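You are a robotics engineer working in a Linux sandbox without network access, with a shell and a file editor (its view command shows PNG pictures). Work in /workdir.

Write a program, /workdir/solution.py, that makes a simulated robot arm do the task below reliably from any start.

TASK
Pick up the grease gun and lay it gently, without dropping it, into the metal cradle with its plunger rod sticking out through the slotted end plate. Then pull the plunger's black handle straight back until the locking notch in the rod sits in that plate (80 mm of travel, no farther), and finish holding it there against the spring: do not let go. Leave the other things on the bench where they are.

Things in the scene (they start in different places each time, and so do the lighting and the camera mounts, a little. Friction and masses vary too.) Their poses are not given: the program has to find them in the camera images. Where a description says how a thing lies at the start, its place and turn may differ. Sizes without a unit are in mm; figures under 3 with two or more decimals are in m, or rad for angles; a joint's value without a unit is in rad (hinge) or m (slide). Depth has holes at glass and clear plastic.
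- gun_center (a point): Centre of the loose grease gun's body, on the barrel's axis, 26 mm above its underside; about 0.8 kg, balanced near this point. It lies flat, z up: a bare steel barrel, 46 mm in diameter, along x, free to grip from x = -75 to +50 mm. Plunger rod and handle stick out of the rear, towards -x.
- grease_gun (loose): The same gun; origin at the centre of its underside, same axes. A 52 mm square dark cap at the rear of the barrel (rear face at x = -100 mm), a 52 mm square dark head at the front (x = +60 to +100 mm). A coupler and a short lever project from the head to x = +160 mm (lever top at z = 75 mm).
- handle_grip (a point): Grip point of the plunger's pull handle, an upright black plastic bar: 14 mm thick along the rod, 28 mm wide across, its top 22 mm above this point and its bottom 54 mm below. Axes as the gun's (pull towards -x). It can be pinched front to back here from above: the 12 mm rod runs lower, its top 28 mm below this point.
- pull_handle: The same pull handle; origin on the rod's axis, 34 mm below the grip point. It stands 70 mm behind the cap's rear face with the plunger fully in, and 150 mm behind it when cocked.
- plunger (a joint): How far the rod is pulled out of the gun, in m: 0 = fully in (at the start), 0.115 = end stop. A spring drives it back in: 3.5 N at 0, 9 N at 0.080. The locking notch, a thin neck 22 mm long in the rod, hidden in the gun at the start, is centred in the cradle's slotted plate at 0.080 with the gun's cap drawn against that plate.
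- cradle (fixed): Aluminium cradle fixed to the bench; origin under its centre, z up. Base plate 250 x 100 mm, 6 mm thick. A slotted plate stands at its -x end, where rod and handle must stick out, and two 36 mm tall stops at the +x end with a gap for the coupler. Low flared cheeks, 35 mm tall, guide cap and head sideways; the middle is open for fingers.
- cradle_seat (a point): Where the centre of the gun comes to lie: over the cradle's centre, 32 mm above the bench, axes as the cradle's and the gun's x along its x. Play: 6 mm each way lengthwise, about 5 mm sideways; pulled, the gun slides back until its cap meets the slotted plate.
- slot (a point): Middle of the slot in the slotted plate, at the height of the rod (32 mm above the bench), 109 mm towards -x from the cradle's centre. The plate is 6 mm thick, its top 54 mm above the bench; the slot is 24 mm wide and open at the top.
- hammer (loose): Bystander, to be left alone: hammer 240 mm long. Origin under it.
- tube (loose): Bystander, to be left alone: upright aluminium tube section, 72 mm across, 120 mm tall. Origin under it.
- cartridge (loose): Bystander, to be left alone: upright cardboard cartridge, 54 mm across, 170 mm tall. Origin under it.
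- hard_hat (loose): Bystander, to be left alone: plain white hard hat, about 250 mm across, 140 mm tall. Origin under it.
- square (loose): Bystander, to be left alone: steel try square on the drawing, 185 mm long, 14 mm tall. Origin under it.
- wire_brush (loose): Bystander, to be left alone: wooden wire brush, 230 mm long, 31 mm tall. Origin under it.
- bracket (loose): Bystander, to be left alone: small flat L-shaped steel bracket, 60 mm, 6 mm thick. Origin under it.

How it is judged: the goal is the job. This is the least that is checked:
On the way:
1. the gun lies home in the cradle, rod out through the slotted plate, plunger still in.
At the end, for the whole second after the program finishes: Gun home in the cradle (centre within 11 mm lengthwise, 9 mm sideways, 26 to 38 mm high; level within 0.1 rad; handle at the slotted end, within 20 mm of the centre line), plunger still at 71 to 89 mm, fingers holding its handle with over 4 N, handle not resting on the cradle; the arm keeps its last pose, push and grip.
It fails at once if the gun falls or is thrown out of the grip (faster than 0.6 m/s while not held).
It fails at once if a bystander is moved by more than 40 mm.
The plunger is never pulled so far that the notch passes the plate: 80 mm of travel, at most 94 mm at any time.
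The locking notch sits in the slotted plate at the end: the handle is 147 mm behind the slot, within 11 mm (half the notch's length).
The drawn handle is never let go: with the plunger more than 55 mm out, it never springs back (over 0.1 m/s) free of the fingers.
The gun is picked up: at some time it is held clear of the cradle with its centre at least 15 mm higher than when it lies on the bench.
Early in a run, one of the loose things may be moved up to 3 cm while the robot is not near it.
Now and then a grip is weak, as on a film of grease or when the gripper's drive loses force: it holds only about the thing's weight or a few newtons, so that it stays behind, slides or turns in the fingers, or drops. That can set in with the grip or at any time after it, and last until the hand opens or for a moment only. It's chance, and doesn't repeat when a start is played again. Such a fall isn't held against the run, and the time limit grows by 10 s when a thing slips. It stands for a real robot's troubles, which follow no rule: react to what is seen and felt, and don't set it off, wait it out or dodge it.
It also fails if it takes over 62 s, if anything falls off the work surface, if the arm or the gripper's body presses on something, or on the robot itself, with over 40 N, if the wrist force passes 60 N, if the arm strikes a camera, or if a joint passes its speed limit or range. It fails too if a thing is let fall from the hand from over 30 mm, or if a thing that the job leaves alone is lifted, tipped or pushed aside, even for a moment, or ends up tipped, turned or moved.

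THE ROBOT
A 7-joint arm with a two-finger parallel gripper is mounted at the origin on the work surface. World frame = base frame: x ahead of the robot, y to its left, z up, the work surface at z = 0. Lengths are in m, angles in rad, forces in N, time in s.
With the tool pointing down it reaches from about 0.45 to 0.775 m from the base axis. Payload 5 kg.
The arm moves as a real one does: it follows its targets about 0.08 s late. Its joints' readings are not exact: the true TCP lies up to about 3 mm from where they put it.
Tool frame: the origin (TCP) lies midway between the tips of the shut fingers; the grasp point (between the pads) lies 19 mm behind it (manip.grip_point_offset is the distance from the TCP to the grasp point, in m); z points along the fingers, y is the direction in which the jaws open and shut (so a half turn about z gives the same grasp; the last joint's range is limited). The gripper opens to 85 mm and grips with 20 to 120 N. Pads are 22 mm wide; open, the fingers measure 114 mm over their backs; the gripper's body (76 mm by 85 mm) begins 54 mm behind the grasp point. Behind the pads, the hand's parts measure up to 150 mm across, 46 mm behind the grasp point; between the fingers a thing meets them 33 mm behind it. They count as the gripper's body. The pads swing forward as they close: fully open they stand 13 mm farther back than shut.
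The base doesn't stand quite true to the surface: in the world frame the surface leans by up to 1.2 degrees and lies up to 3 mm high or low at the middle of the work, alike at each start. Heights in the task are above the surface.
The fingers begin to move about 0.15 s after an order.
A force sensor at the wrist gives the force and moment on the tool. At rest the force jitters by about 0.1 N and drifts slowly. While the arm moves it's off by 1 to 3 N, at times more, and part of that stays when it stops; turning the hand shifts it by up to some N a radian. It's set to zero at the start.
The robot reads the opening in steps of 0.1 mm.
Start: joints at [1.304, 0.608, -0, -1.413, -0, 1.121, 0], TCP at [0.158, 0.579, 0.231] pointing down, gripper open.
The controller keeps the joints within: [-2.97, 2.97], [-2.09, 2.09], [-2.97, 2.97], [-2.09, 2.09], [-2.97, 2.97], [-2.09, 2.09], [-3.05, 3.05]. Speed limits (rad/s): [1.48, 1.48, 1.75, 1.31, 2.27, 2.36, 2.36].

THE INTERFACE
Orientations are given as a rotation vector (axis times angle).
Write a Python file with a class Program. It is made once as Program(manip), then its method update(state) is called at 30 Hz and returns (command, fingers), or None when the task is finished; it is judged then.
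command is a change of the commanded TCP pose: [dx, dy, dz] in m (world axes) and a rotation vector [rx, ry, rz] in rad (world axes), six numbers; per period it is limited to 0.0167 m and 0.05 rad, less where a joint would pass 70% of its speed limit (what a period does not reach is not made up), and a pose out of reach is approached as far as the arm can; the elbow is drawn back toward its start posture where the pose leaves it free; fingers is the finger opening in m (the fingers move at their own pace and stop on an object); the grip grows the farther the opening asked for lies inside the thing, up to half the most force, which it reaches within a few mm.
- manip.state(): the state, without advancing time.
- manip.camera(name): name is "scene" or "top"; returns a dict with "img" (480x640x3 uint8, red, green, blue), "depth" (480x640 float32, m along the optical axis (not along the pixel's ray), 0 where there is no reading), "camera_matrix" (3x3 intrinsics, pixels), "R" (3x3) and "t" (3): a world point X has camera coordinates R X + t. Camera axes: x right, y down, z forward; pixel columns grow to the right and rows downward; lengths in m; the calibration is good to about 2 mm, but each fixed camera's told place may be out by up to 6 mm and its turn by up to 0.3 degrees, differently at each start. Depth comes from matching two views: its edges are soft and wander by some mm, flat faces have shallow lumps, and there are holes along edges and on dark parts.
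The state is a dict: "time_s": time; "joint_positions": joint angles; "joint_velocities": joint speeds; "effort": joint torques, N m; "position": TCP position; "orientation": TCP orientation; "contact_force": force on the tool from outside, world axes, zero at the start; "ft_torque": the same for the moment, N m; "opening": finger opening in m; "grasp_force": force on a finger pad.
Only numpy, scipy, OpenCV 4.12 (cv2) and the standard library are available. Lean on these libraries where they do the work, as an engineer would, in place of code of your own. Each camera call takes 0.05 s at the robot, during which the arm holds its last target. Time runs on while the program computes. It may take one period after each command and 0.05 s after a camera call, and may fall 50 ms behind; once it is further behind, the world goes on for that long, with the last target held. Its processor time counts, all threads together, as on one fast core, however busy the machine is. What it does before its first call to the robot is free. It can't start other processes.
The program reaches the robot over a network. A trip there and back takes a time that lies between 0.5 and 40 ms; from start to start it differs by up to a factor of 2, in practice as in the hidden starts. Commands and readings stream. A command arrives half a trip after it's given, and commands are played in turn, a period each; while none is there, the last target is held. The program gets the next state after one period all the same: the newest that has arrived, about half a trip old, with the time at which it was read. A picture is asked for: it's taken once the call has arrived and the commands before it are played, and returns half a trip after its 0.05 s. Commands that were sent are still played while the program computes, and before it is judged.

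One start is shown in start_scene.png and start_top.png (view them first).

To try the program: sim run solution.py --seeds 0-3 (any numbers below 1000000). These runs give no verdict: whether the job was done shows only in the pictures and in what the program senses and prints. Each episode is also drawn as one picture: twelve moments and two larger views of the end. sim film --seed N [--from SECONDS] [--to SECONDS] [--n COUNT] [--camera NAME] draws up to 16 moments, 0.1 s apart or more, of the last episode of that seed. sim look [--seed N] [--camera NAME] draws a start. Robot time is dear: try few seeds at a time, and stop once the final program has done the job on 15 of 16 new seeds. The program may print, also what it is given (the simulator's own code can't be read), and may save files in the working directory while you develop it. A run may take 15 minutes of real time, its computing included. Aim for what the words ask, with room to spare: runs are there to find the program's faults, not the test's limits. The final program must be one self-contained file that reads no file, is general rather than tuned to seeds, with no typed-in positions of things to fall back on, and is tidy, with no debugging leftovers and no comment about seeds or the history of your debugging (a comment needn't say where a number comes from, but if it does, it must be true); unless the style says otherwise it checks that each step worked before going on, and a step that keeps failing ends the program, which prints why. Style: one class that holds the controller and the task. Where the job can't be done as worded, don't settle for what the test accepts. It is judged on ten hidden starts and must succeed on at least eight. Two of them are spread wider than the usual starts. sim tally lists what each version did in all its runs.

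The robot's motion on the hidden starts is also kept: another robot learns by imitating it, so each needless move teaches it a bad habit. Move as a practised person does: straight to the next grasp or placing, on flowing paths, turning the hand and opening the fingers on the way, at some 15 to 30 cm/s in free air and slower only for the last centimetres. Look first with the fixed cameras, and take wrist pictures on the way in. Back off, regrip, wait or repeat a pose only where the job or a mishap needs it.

View /workdir/start_scene.png

View /workdir/start_top.png

```bash
cd /workdir; ls -la; sim --help; sim run --help; sim look --help; sim film --help; nproc; python3 -c "import numpy, scipy, cv2; print(numpy.__version__, scipy.__version__, cv2.__version__)"; python3 -c "import matplotlib"
```

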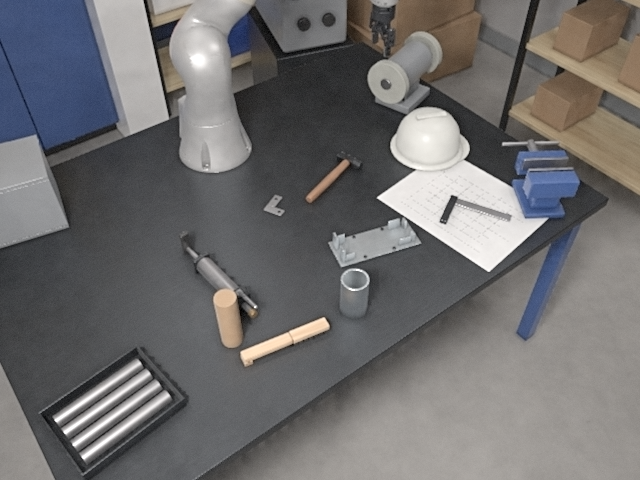

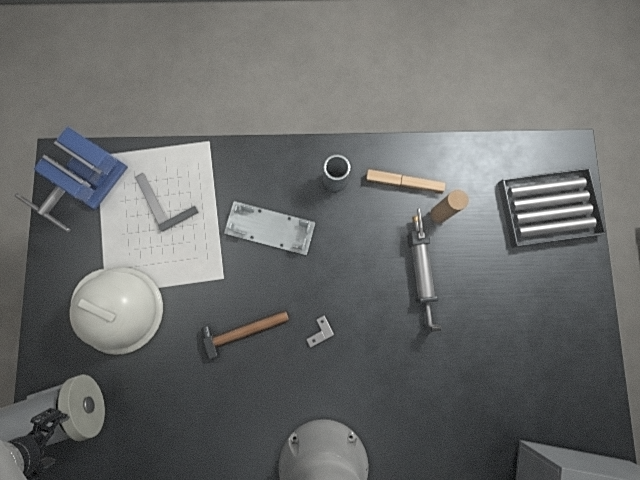

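```text
total 864
drwxr-xr-x  3 agent agent   4096 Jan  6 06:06 .
drwxr-xr-x 23 root  root    4096 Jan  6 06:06 ..
drwxr-xr-x  2 agent agent   4096 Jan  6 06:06 pics
-rw-r--r--  1 agent agent 430455 Jan  1  1970 start_scene.png
-rw-r--r--  1 agent agent 438152 Jan  1  1970 start_top.png
usage: sim [-h] {run,look,film,tally} ...

positional arguments:
  {run,look,film,tally}

options:
  -h, --help            show this help message and exit
usage: sim run [-h] [--seeds SEEDS] [--film] program

positional arguments:
  program

options:
  -h, --help     show this help message and exit
  --seeds SEEDS
  --film
usage: sim look [-h] [--seed SEED] [--camera CAMERA]

options:
  -h, --help       show this help message and exit
  --seed SEED
  --camera CAMERA
usage: sim film [-h] [--seed SEED] [--from START] [--to STOP] [--n N]
                [--camera CAMERA]

options:
  -h, --help       show this help message and exit
  --seed SEED
  --from START
  --to STOP
  --n N
  --camera CAMERA
4
2.3.5 1.16.1 4.12.0
Traceback (most recent call last):
  File "<string>", line 1, in <module>
    import matplotlib
ModuleNotFoundError: No module named 'matplotlib'
```

```bash
cd /workdir; mkdir -p data; cat > grab.py <<'E'
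import numpy as np, pickle, time, os
class Program:
    def __init__(s, manip):
        s.m=manip
    def update(s, st):
        d={'state':st}
        for n in ('top','scene'):
            d[n]=s.m.camera(n)
        d['top2']=s.m.camera('top')
        d['scene2']=s.m.camera('scene')
        print(st, s.m.grip_point_offset, [a for a in dir(s.m) if a[0]!='_'], s.m.state()['time_s'])
        pickle.dump(d,open('data/%d.pkl'%time.time_ns(),'wb'))
        return None
E
time sim run grab.py --seeds 0-7; ls data pics
```

```text
seed 0: ran (1.53 s)
  peaks (forces smoothed over 0.04 s; joint_speed as a share of its limit): {'wrist_N': 0.04, 'joint_speed': 0.0}
  printed:
    {'time_s': 0.0, 'joint_positions': array([ 1.30399779e+00,  6.07798994e-01,  4.16095459e-06, -1.41319907e+00,
            1.93859627e-09,  1.12059472e+00,  4.04782397e-06]), 'joint_velocities': array([-0.00142683, -0.00046584, -0.00101384,  0.00026882,  0.00042648,
            0.0029327 ,  0.00016098]), 'effort': array([ 6.88131000e-01, -5.81610657e+01, -1.05877275e-01,  2.38551695e+01,
           -6.09694626e-01,  1.36732094e-02,  2.31060255e-02]), 'position': array([0.15818178, 0.57876266, 0.23132203]), 'orientation': array([-2.49716478e+00, -1.90624266e+00,  2.43153176e-06]), 'contact_force': array([0., 0., 0.]), 'ft_torque': array([-0.00230974, -0.00149402, -0.00347421]), 'grasp_force': 0.0, 'opening': 0.085442} 0.0187 ['PlanningError', 'camera', 'grip_point_offset', 'state'] 0.2333
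seed 1: ran (1.54 s)
  peaks (forces smoothed over 0.04 s; joint_speed as a share of its limit): {'wrist_N': 0.04, 'joint_speed': 0.0}
  printed:
    {'time_s': 0.0, 'joint_positions': array([ 1.30400040e+00,  6.07801382e-01,  5.27687094e-07, -1.41320167e+00,
            7.37892718e-07,  1.12060161e+00, -1.10166400e-06]), 'joint_velocities': array([-1.23467037e-03,  2.21901292e-05,  1.49330947e-03,  1.40565082e-03,
            5.91430429e-04,  1.93521667e-03,  5.37463449e-04]), 'effort': array([ 6.91518283e-01, -5.81358611e+01, -9.37605057e-02,  2.38851728e+01,
           -5.87242690e-01,  2.33535410e-02,  2.27113892e-02]), 'position': array([0.15818112, 0.57875911, 0.23131967]), 'orientation': array([ 2.49715680e+00,  1.90624536e+00, -1.59085484e-05]), 'contact_force': array([0., 0., 0.]), 'ft_torque': array([ 0.00342838, -0.00784399,  0.00232072]), 'grasp_force': 0.0, 'opening': 0.085442} 0.0187 ['PlanningError', 'camera', 'grip_point_offset', 'state'] 0.2417
seed 2: ran (1.55 s)
  peaks (forces smoothed over 0.04 s; joint_speed as a share of its limit): {'wrist_N': 0.04, 'joint_speed': 0.0}
  printed:
    {'time_s': 0.0, 'joint_positions': array([ 1.30400391e+00,  6.07801471e-01,  2.20328534e-06, -1.41319932e+00,
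           -2.09656838e-06,  1.12060370e+00,  6.34586330e-07]), 'joint_velocities': array([ 0.00070645,  0.0005465 ,  0.000862  , -0.00068921,  0.00042921,
            0.0012647 ,  0.00013125]), 'effort': array([ 6.87676300e-01, -5.81589961e+01, -1.31430771e-01,  2.38548946e+01,
           -6.02789558e-01,  1.53838096e-02, -4.15673267e-03]), 'position': array([0.15817903, 0.57876017, 0.23132046]), 'orientation': array([ 2.49715170e+00,  1.90625012e+00, -1.41745926e-05]), 'contact_force': array([0., 0., 0.]), 'ft_torque': array([ 0.00086343,  0.00450455, -0.00245335]), 'grasp_force': 0.0, 'opening': 0.085442} 0.0187 ['PlanningError', 'camera', 'grip_point_offset', 'state'] 0.25
seed 3: ran (1.54 s)
  peaks (forces smoothed over 0.04 s; joint_speed as a share of its limit): {'wrist_N': 0.04, 'joint_speed': 0.0}
  printed:
    {'time_s': 0.0, 'joint_positions': array([ 1.30400138e+00,  6.07801002e-01, -3.98833501e-07, -1.41319961e+00,
            4.24429716e-06,  1.12060024e+00,  1.45609914e-06]), 'joint_velocities': array([ 2.05032048e-05,  8.05857220e-04, -1.84853147e-04, -3.83241311e-04,
           -2.07450347e-04,  1.38162333e-04, -4.01171591e-05]), 'effort': array([ 7.13265537e-01, -5.81482328e+01, -1.18271728e-01,  2.38318765e+01,
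           -6.03444831e-01,  3.00131910e-02,  2.79716967e-02]), 'position': array([0.15818052, 0.57876076, 0.23132063]), 'orientation': array([ 2.49716398e+00,  1.90624321e+00, -1.36604876e-05]), 'contact_force': array([0., 0., 0.]), 'ft_torque': array([-0.00228174, -0.00317203, -0.00485058]), 'grasp_force': 0.0, 'opening': 0.085442} 0.0187 ['PlanningError', 'camera', 'grip_point_offset', 'state'] 0.2417
seed 4: ran (1.54 s)
  peaks (forces smoothed over 0.04 s; joint_speed as a share of its limit): {'wrist_N': 0.04, 'joint_speed': 0.0}
  printed:
    {'time_s': 0.0, 'joint_positions': array([ 1.30400101e+00,  6.07801491e-01,  1.46760417e-06, -1.41319752e+00,
            1.28134895e-06,  1.12060006e+00, -4.19746385e-06]), 'joint_velocities': array([-4.92672667e-04, -5.05155273e-04, -5.28816293e-04,  5.78741003e-04,
            2.96549508e-04,  6.74498132e-04, -4.35243550e-05]), 'effort': array([ 6.96721408e-01, -5.81793943e+01, -1.27482306e-01,  2.38595169e+01,
           -6.14910716e-01,  4.85651505e-02, -1.02625435e-02]), 'position': array([0.15818074, 0.57876171, 0.23132109]), 'orientation': array([ 2.49715609e+00,  1.90625321e+00, -9.91460352e-06]), 'contact_force': array([0., 0., 0.]), 'ft_torque': array([ 0.00900956, -0.00647104,  0.00967523]), 'grasp_force': 0.0, 'opening': 0.085442} 0.0187 ['PlanningError', 'camera', 'grip_point_offset', 'state'] 0.2417
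seed 5: ran (1.57 s)
  peaks (forces smoothed over 0.04 s; joint_speed as a share of its limit): {'wrist_N': 0.04, 'joint_speed': 0.0}
  printed:
    {'time_s': 0.0, 'joint_positions': array([ 1.30400158e+00,  6.07798729e-01,  7.90180108e-07, -1.41320359e+00,
            1.77625968e-06,  1.12059678e+00, -4.98653920e-06]), 'joint_velocities': array([-0.00075728, -0.00108646,  0.00047409,  0.00024833,  0.00037179,
           -0.00071966, -0.00080543]), 'effort': array([ 7.07234183e-01, -5.81855160e+01, -1.04381892e-01,  2.38202749e+01,
           -6.19458945e-01,  9.12428845e-03,  3.33916410e-02]), 'position': array([0.15818025, 0.57876026, 0.23132057]), 'orientation': array([ 2.49715557e+00,  1.90625396e+00, -1.00029957e-05]), 'contact_force': array([0., 0., 0.]), 'ft_torque': array([-0.00076141,  0.00203806,  0.00326703]), 'grasp_force': 0.0, 'opening': 0.085442} 0.0187 ['PlanningError', 'camera', 'grip_point_offset', 'state'] 0.2583
seed 6: ran (1.56 s)
  peaks (forces smoothed over 0.04 s; joint_speed as a share of its limit): {'wrist_N': 0.04, 'joint_speed': 0.0}
  printed:
    {'time_s': 0.0, 'joint_positions': array([ 1.30399756e+00,  6.07798301e-01,  6.96079619e-07, -1.41320073e+00,
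           -2.96237686e-06,  1.12060325e+00, -4.78900373e-07]), 'joint_velocities': array([-2.60972790e-05, -6.08029139e-04, -3.44870431e-04,  6.75942154e-04,
            6.00130614e-05,  5.94212011e-04,  8.09234899e-05]), 'effort': array([ 7.18096131e-01, -5.81371672e+01, -1.04801627e-01,  2.38596910e+01,
           -6.30596215e-01,  2.83033508e-02,  5.11403011e-03]), 'position': array([0.15818372, 0.57875876, 0.23132185]), 'orientation': array([ 2.49715753e+00,  1.90624254e+00, -9.85717813e-06]), 'contact_force': array([0., 0., 0.]), 'ft_torque': array([0.0039637 , 0.00144243, 0.00183839]), 'grasp_force': 0.0, 'opening': 0.085442} 0.0187 ['PlanningError', 'camera', 'grip_point_offset', 'state'] 0.25
seed 7: ran (1.55 s)
  peaks (forces smoothed over 0.04 s; joint_speed as a share of its limit): {'wrist_N': 0.04, 'joint_speed': 0.0}
  printed:
    {'time_s': 0.0, 'joint_positions': array([ 1.30399851e+00,  6.07801580e-01,  1.40977550e-07, -1.41320459e+00,
            1.30235082e-06,  1.12059763e+00, -6.15842969e-07]), 'joint_velocities': array([-5.32411127e-05,  1.93751677e-04,  1.15288133e-03, -4.84305071e-04,
            2.76797779e-04,  1.45184065e-03, -5.35626710e-04]), 'effort': array([ 7.39848336e-01, -5.81764731e+01, -1.46720764e-01,  2.38830152e+01,
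           -6.16763900e-01, -1.34243027e-02,  2.49585101e-02]), 'position': array([0.15818221, 0.57875859, 0.23131849]), 'orientation': array([ 2.49716019e+00,  1.90624216e+00, -1.51056324e-05]), 'contact_force': array([0., 0., 0.]), 'ft_torque': array([-0.00483838,  0.00324019,  0.00877789]), 'grasp_force': 0.0, 'opening': 0.085442} 0.0187 ['PlanningError', 'camera', 'grip_point_offset', 'state'] 0.25
8 run
data:
1799215658986967687.pkl
1799215659117486334.pkl
1799215659154989813.pkl
1799215659496753144.pkl
1799215673117721306.pkl
1799215673171564144.pkl
1799215673181322742.pkl
1799215673503764538.pkl

pics:

real	0m29.079s
user	0m0.070s
sys	0m0.024s
```

```bash
cd /workdir; cat > v1.py <<'E'
import pickle,glob,numpy as np,cv2
np.set_printoptions(precision=4,suppress=True)
fs=sorted(glob.glob('data/*.pkl'))
for n in('top','scene'):
    ims=[]
    for f in fs:
        d=pickle.load(open(f,'rb'));c=d[n]
        if f in fs[:3]: print(n,c['camera_matrix'],c['R'],-c['R'].T@c['t'], np.abs(c['depth']-d[n+'2']['depth'])[(c['depth']>0)&(d[n+'2']['depth']>0)].mean())
        ims.append(c['img'][...,::-1])
    cv2.imwrite(f'pics/all_{n}.png',np.vstack([np.hstack(ims[i:i+3] if i<6 else ims[6:]+[ims[0]*0]) for i in (0,3,6)]))
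E
python3 v1.py; ls pics . ; sim tally
```

View /workdir/pics/all_top.png

View /workdir/pics/all_scene.png

```text
top [[417.5231   0.     316.4374]
 [  0.     417.5231 241.1809]
 [  0.       0.       1.    ]] [[ 0.014  -0.9995  0.0299]
 [-0.9803 -0.0196 -0.1967]
 [ 0.1972 -0.0266 -0.98  ]] [0.3862 0.0249 1.2097] 0.004493006
top [[417.5231   0.     316.4374]
 [  0.     417.5231 241.1809]
 [  0.       0.       1.    ]] [[ 0.0232 -0.9997 -0.0043]
 [-0.9856 -0.0222 -0.1675]
 [ 0.1673  0.0082 -0.9859]] [0.3992 0.0081 1.2108] 0.004407999
top [[417.5231   0.     316.4374]
 [  0.     417.5231 241.1809]
 [  0.       0.       1.    ]] [[-0.0198 -0.9998 -0.0028]
 [-0.9792  0.0199 -0.2017]
 [ 0.2017 -0.0012 -0.9794]] [0.3748 0.0079 1.2043] 0.0045870463
scene [[623.4425   0.     321.1125]
 [  0.     623.4425 242.0995]
 [  0.       0.       1.    ]] [[ 0.6121  0.7907 -0.0094]
 [ 0.5846 -0.4605 -0.668 ]
 [-0.5326  0.4033 -0.7441]] [ 1.5326 -0.6984  1.3353] 0.008571747
scene [[623.4425   0.     321.1125]
 [  0.     623.4425 242.0995]
 [  0.       0.       1.    ]] [[ 0.6076  0.7942  0.0014]
 [ 0.5914 -0.4514 -0.6682]
 [-0.5301  0.4068 -0.744 ]] [ 1.5319 -0.7138  1.3366] 0.008786846
scene [[623.4425   0.     321.1125]
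 [  0.     623.4425 242.0995]
 [  0.       0.       1.    ]] [[ 0.6195  0.7849  0.0134]
 [ 0.5788 -0.4451 -0.6833]
 [-0.5303  0.431  -0.73  ]] [ 1.5164 -0.726   1.311 ] 0.008726644
.:
data
grab.py
pics
start_scene.png
start_top.png
v1.py

pics:
all_scene.png
all_top.png
version 1, grab.py: 8 runs, on seeds 0-7; peak wrist force 0 N, highest fall 0 mm, largest shift of a thing to be left alone 0 mm
The program as it stands hasn't run.
```

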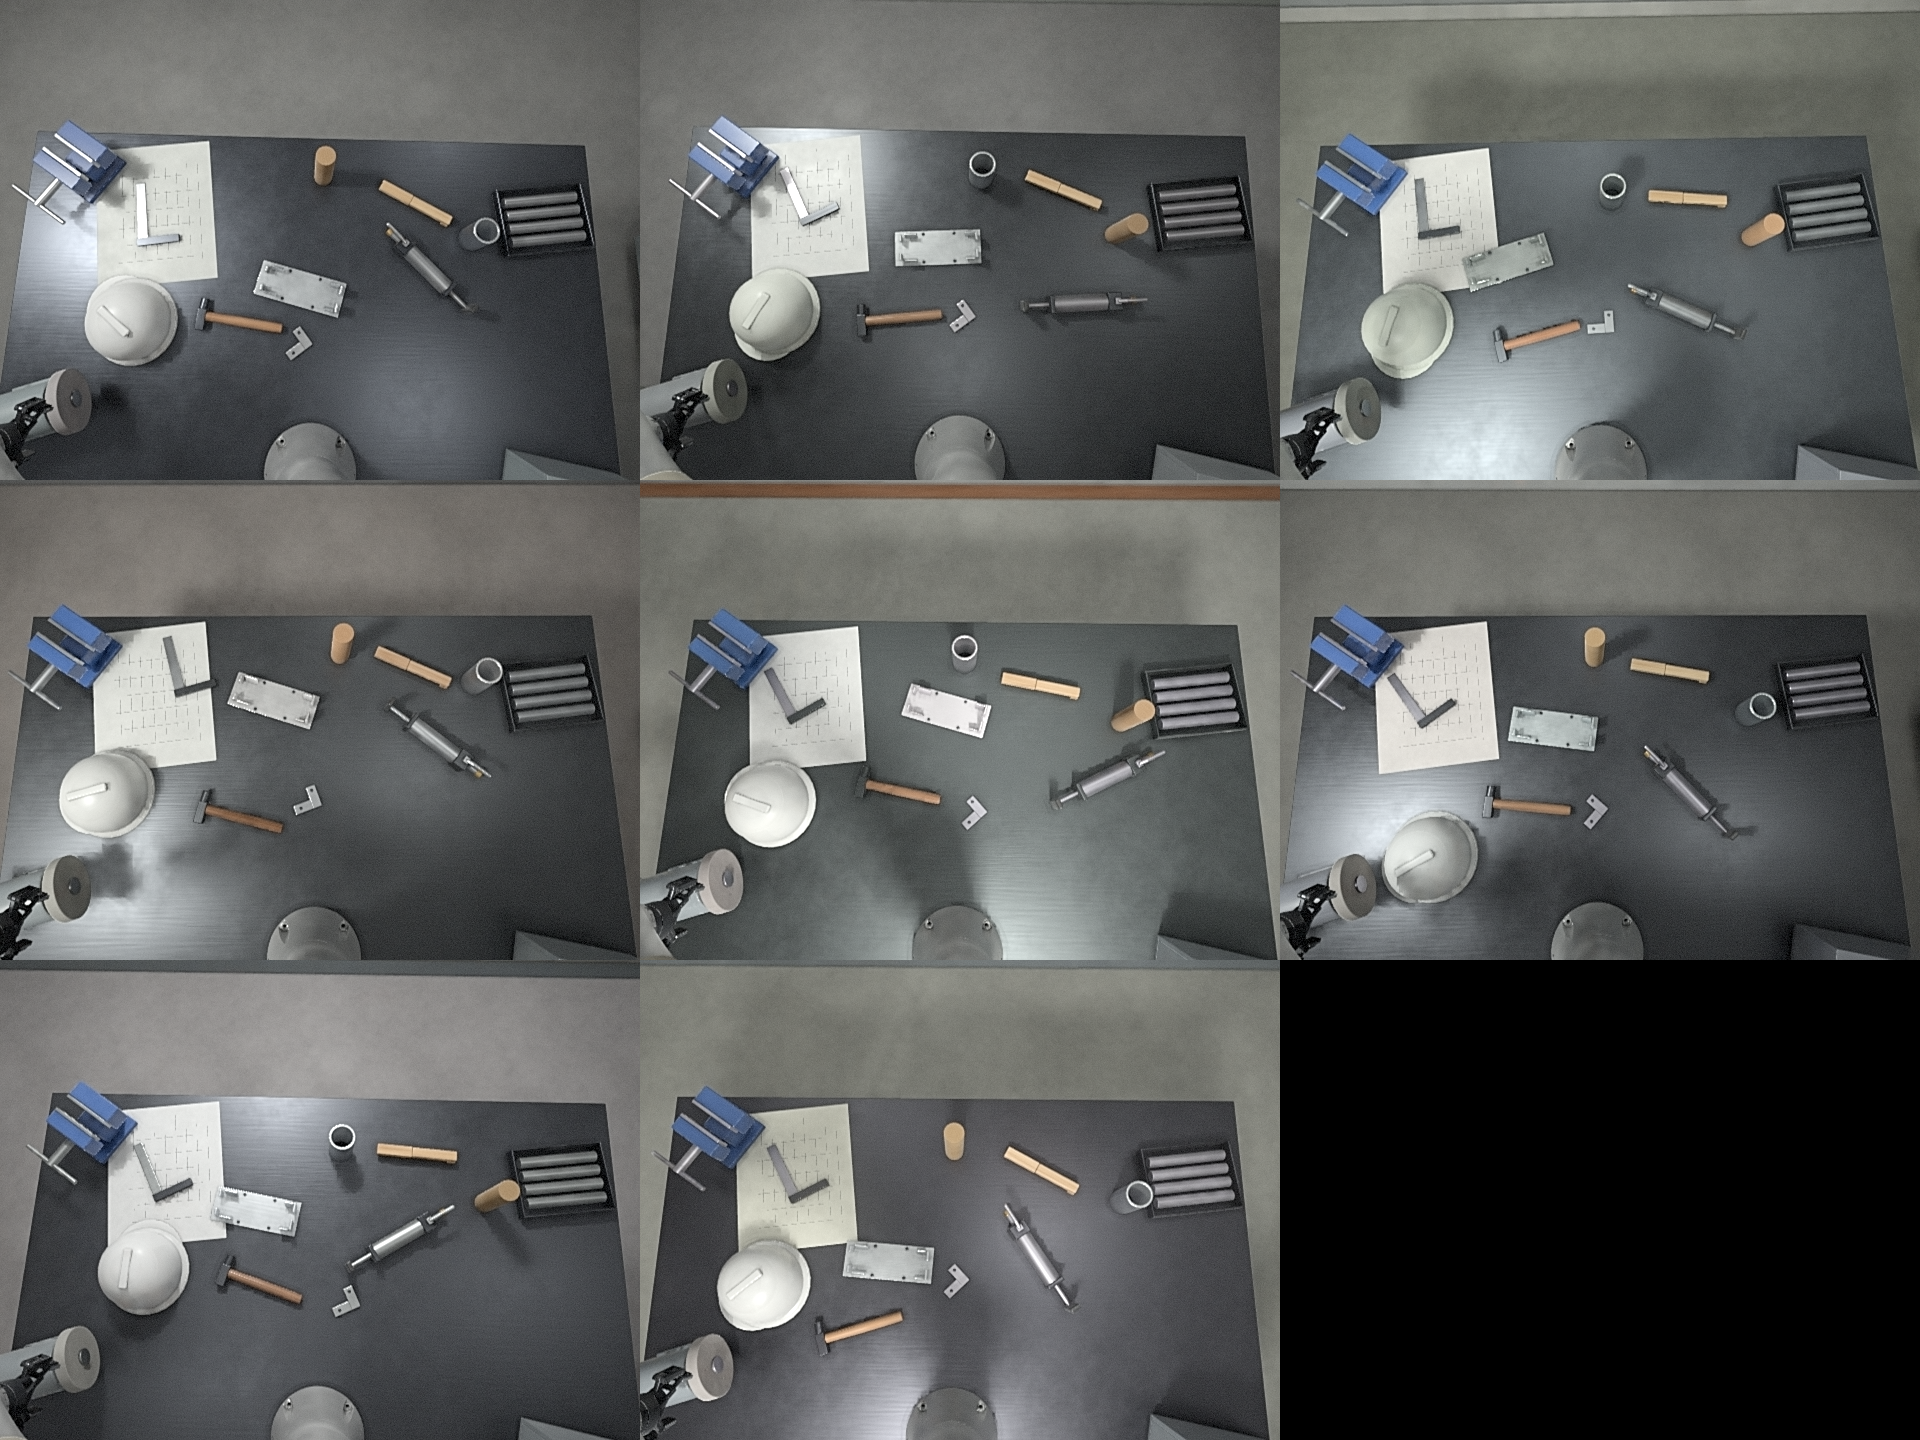

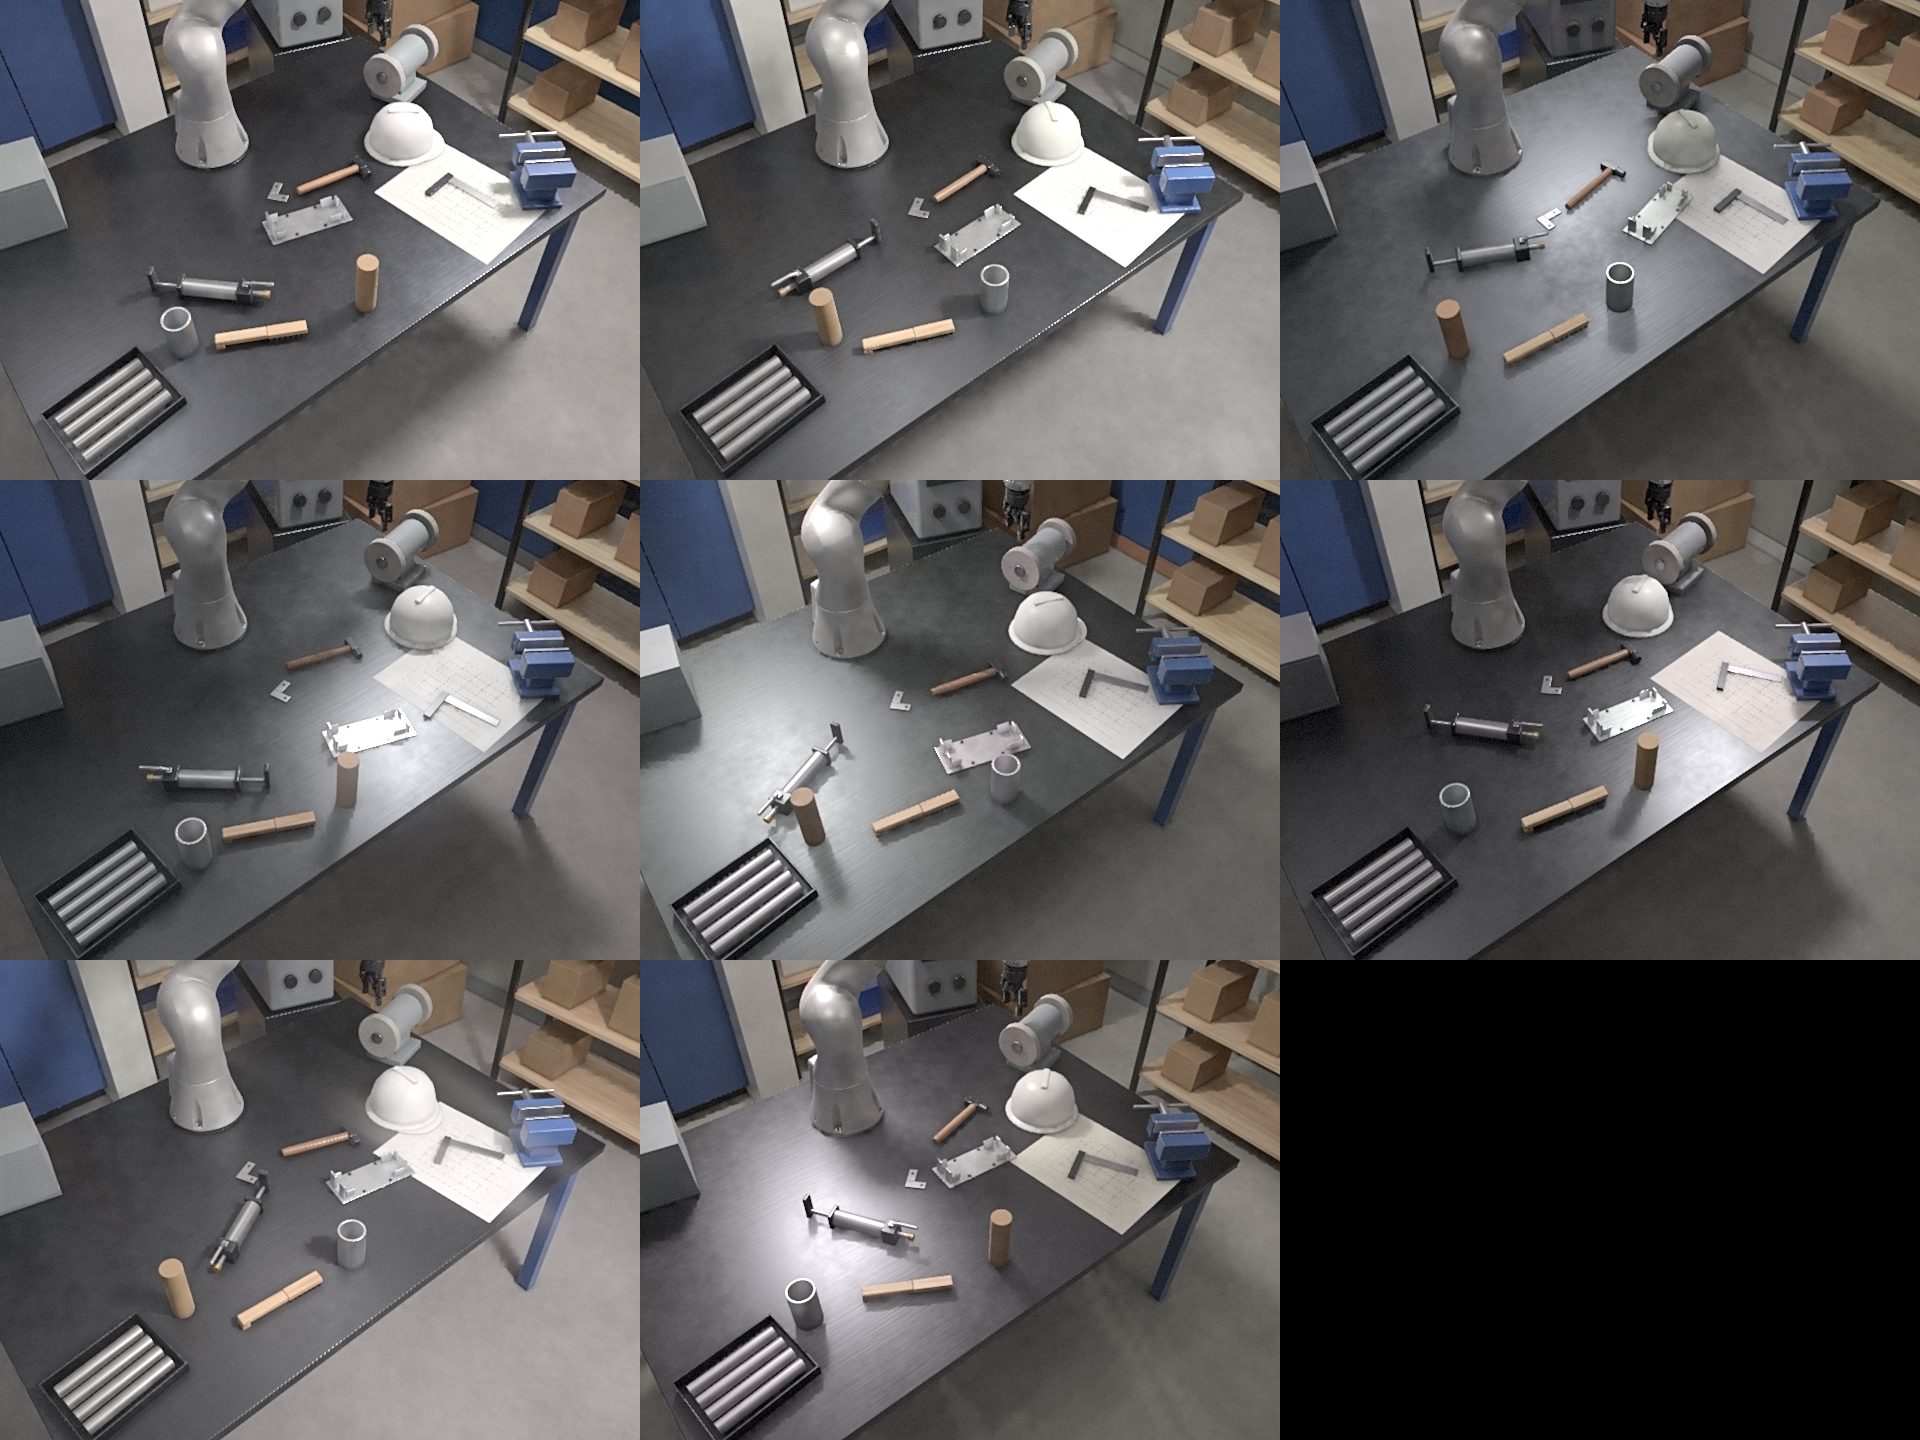

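```bash
cd /workdir; cat > lib.py <<'E'
import pickle,glob,numpy as np,cv2
np.set_printoptions(precision=4,suppress=True,linewidth=160)
def load(): return [pickle.load(open(f,'rb')) for f in sorted(glob.glob('data/*.pkl'))]
def cloud(c):
    v,u=np.mgrid[:480,:640];K=c['camera_matrix'];d=c['depth']
    P=np.stack([(u-K[0,2])/K[0,0]*d,(v-K[1,2])/K[1,1]*d,d],-1)
    return (P-c['t'])@c['R'], d>0
def plane(P,ok):
    Q=P[ok&(P[...,0]>.2)&(P[...,0]<.85)&(abs(P[...,1])<.6)&(abs(P[...,2])<.04)]
    A=np.c_[Q[:,:2]-[.55,0],np.ones(len(Q))];m=np.ones(len(Q),bool)
    for t in(.015,.008,.006,.005,.005):
        p=np.linalg.lstsq(A[m],Q[m,2],rcond=None)[0];r=Q[:,2]-A@p;m=abs(r)<t
    return p,r[m].std()
E
cat > v2.py <<'E'
from lib import *
D=load()
for i,d in enumerate(D):
  rows=[]
  for n in('top','scene'):
    P,ok=cloud(d[n]);p,s=plane(P,ok);print(i,n,p,s)
    h=P[...,2]-((P[...,0]-.55)*p[0]+P[...,1]*p[1]+p[2])
    im=cv2.applyColorMap(np.clip((h+.01)/.09*255,0,255).astype('u1'),cv2.COLORMAP_TURBO);im[~ok]=0
    sl=(slice(180,380),slice(190,510)) if n=='top' else (slice(170,370),slice(110,430))
    rows.append(np.hstack([cv2.resize(x[sl],None,fx=3,fy=3,interpolation=cv2.INTER_NEAREST if x is im else cv2.INTER_CUBIC) for x in(d[n]['img'][...,::-1],im)]))
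  cv2.imwrite(f'pics/h{i}.png',np.vstack(rows))
E
python3 v2.py
```

View /workdir/pics/h1.png

View /workdir/pics/h2.png

```text
0 top [ 0.0156 -0.001   0.0025] 0.0023309781947420845
0 scene [ 0.0133  0.004  -0.0011] 0.0026268027907858735
1 top [ 0.0121 -0.0047 -0.0001] 0.002311770024246531
1 scene [ 0.0149 -0.0029 -0.0096] 0.002643856885256633
2 top [ 0.011   0.0039 -0.0071] 0.002322822487449689
2 scene [ 0.0127  0.0016 -0.0025] 0.002603266075209207
3 top [ 0.0125 -0.0001 -0.0056] 0.0022945984187467774
3 scene [0.0101 0.0019 0.0065] 0.0026321200652829435
4 top [ 0.011  -0.0017 -0.0083] 0.002320807589797618
4 scene [ 0.0109 -0.0003  0.0047] 0.0026145688792652945
5 top [ 0.012  -0.0009 -0.0088] 0.002300143374226946
5 scene [ 0.0107 -0.0026 -0.0053] 0.0026201542968536154
6 top [ 0.0166 -0.0022 -0.0019] 0.002301184034133243
6 scene [ 0.0078 -0.0004 -0.0015] 0.0026083706228646943
7 top [ 0.0127 -0.0055 -0.0065] 0.002308733338452406
7 scene [ 0.0154 -0.0003 -0.0066] 0.0026438284711818734
```

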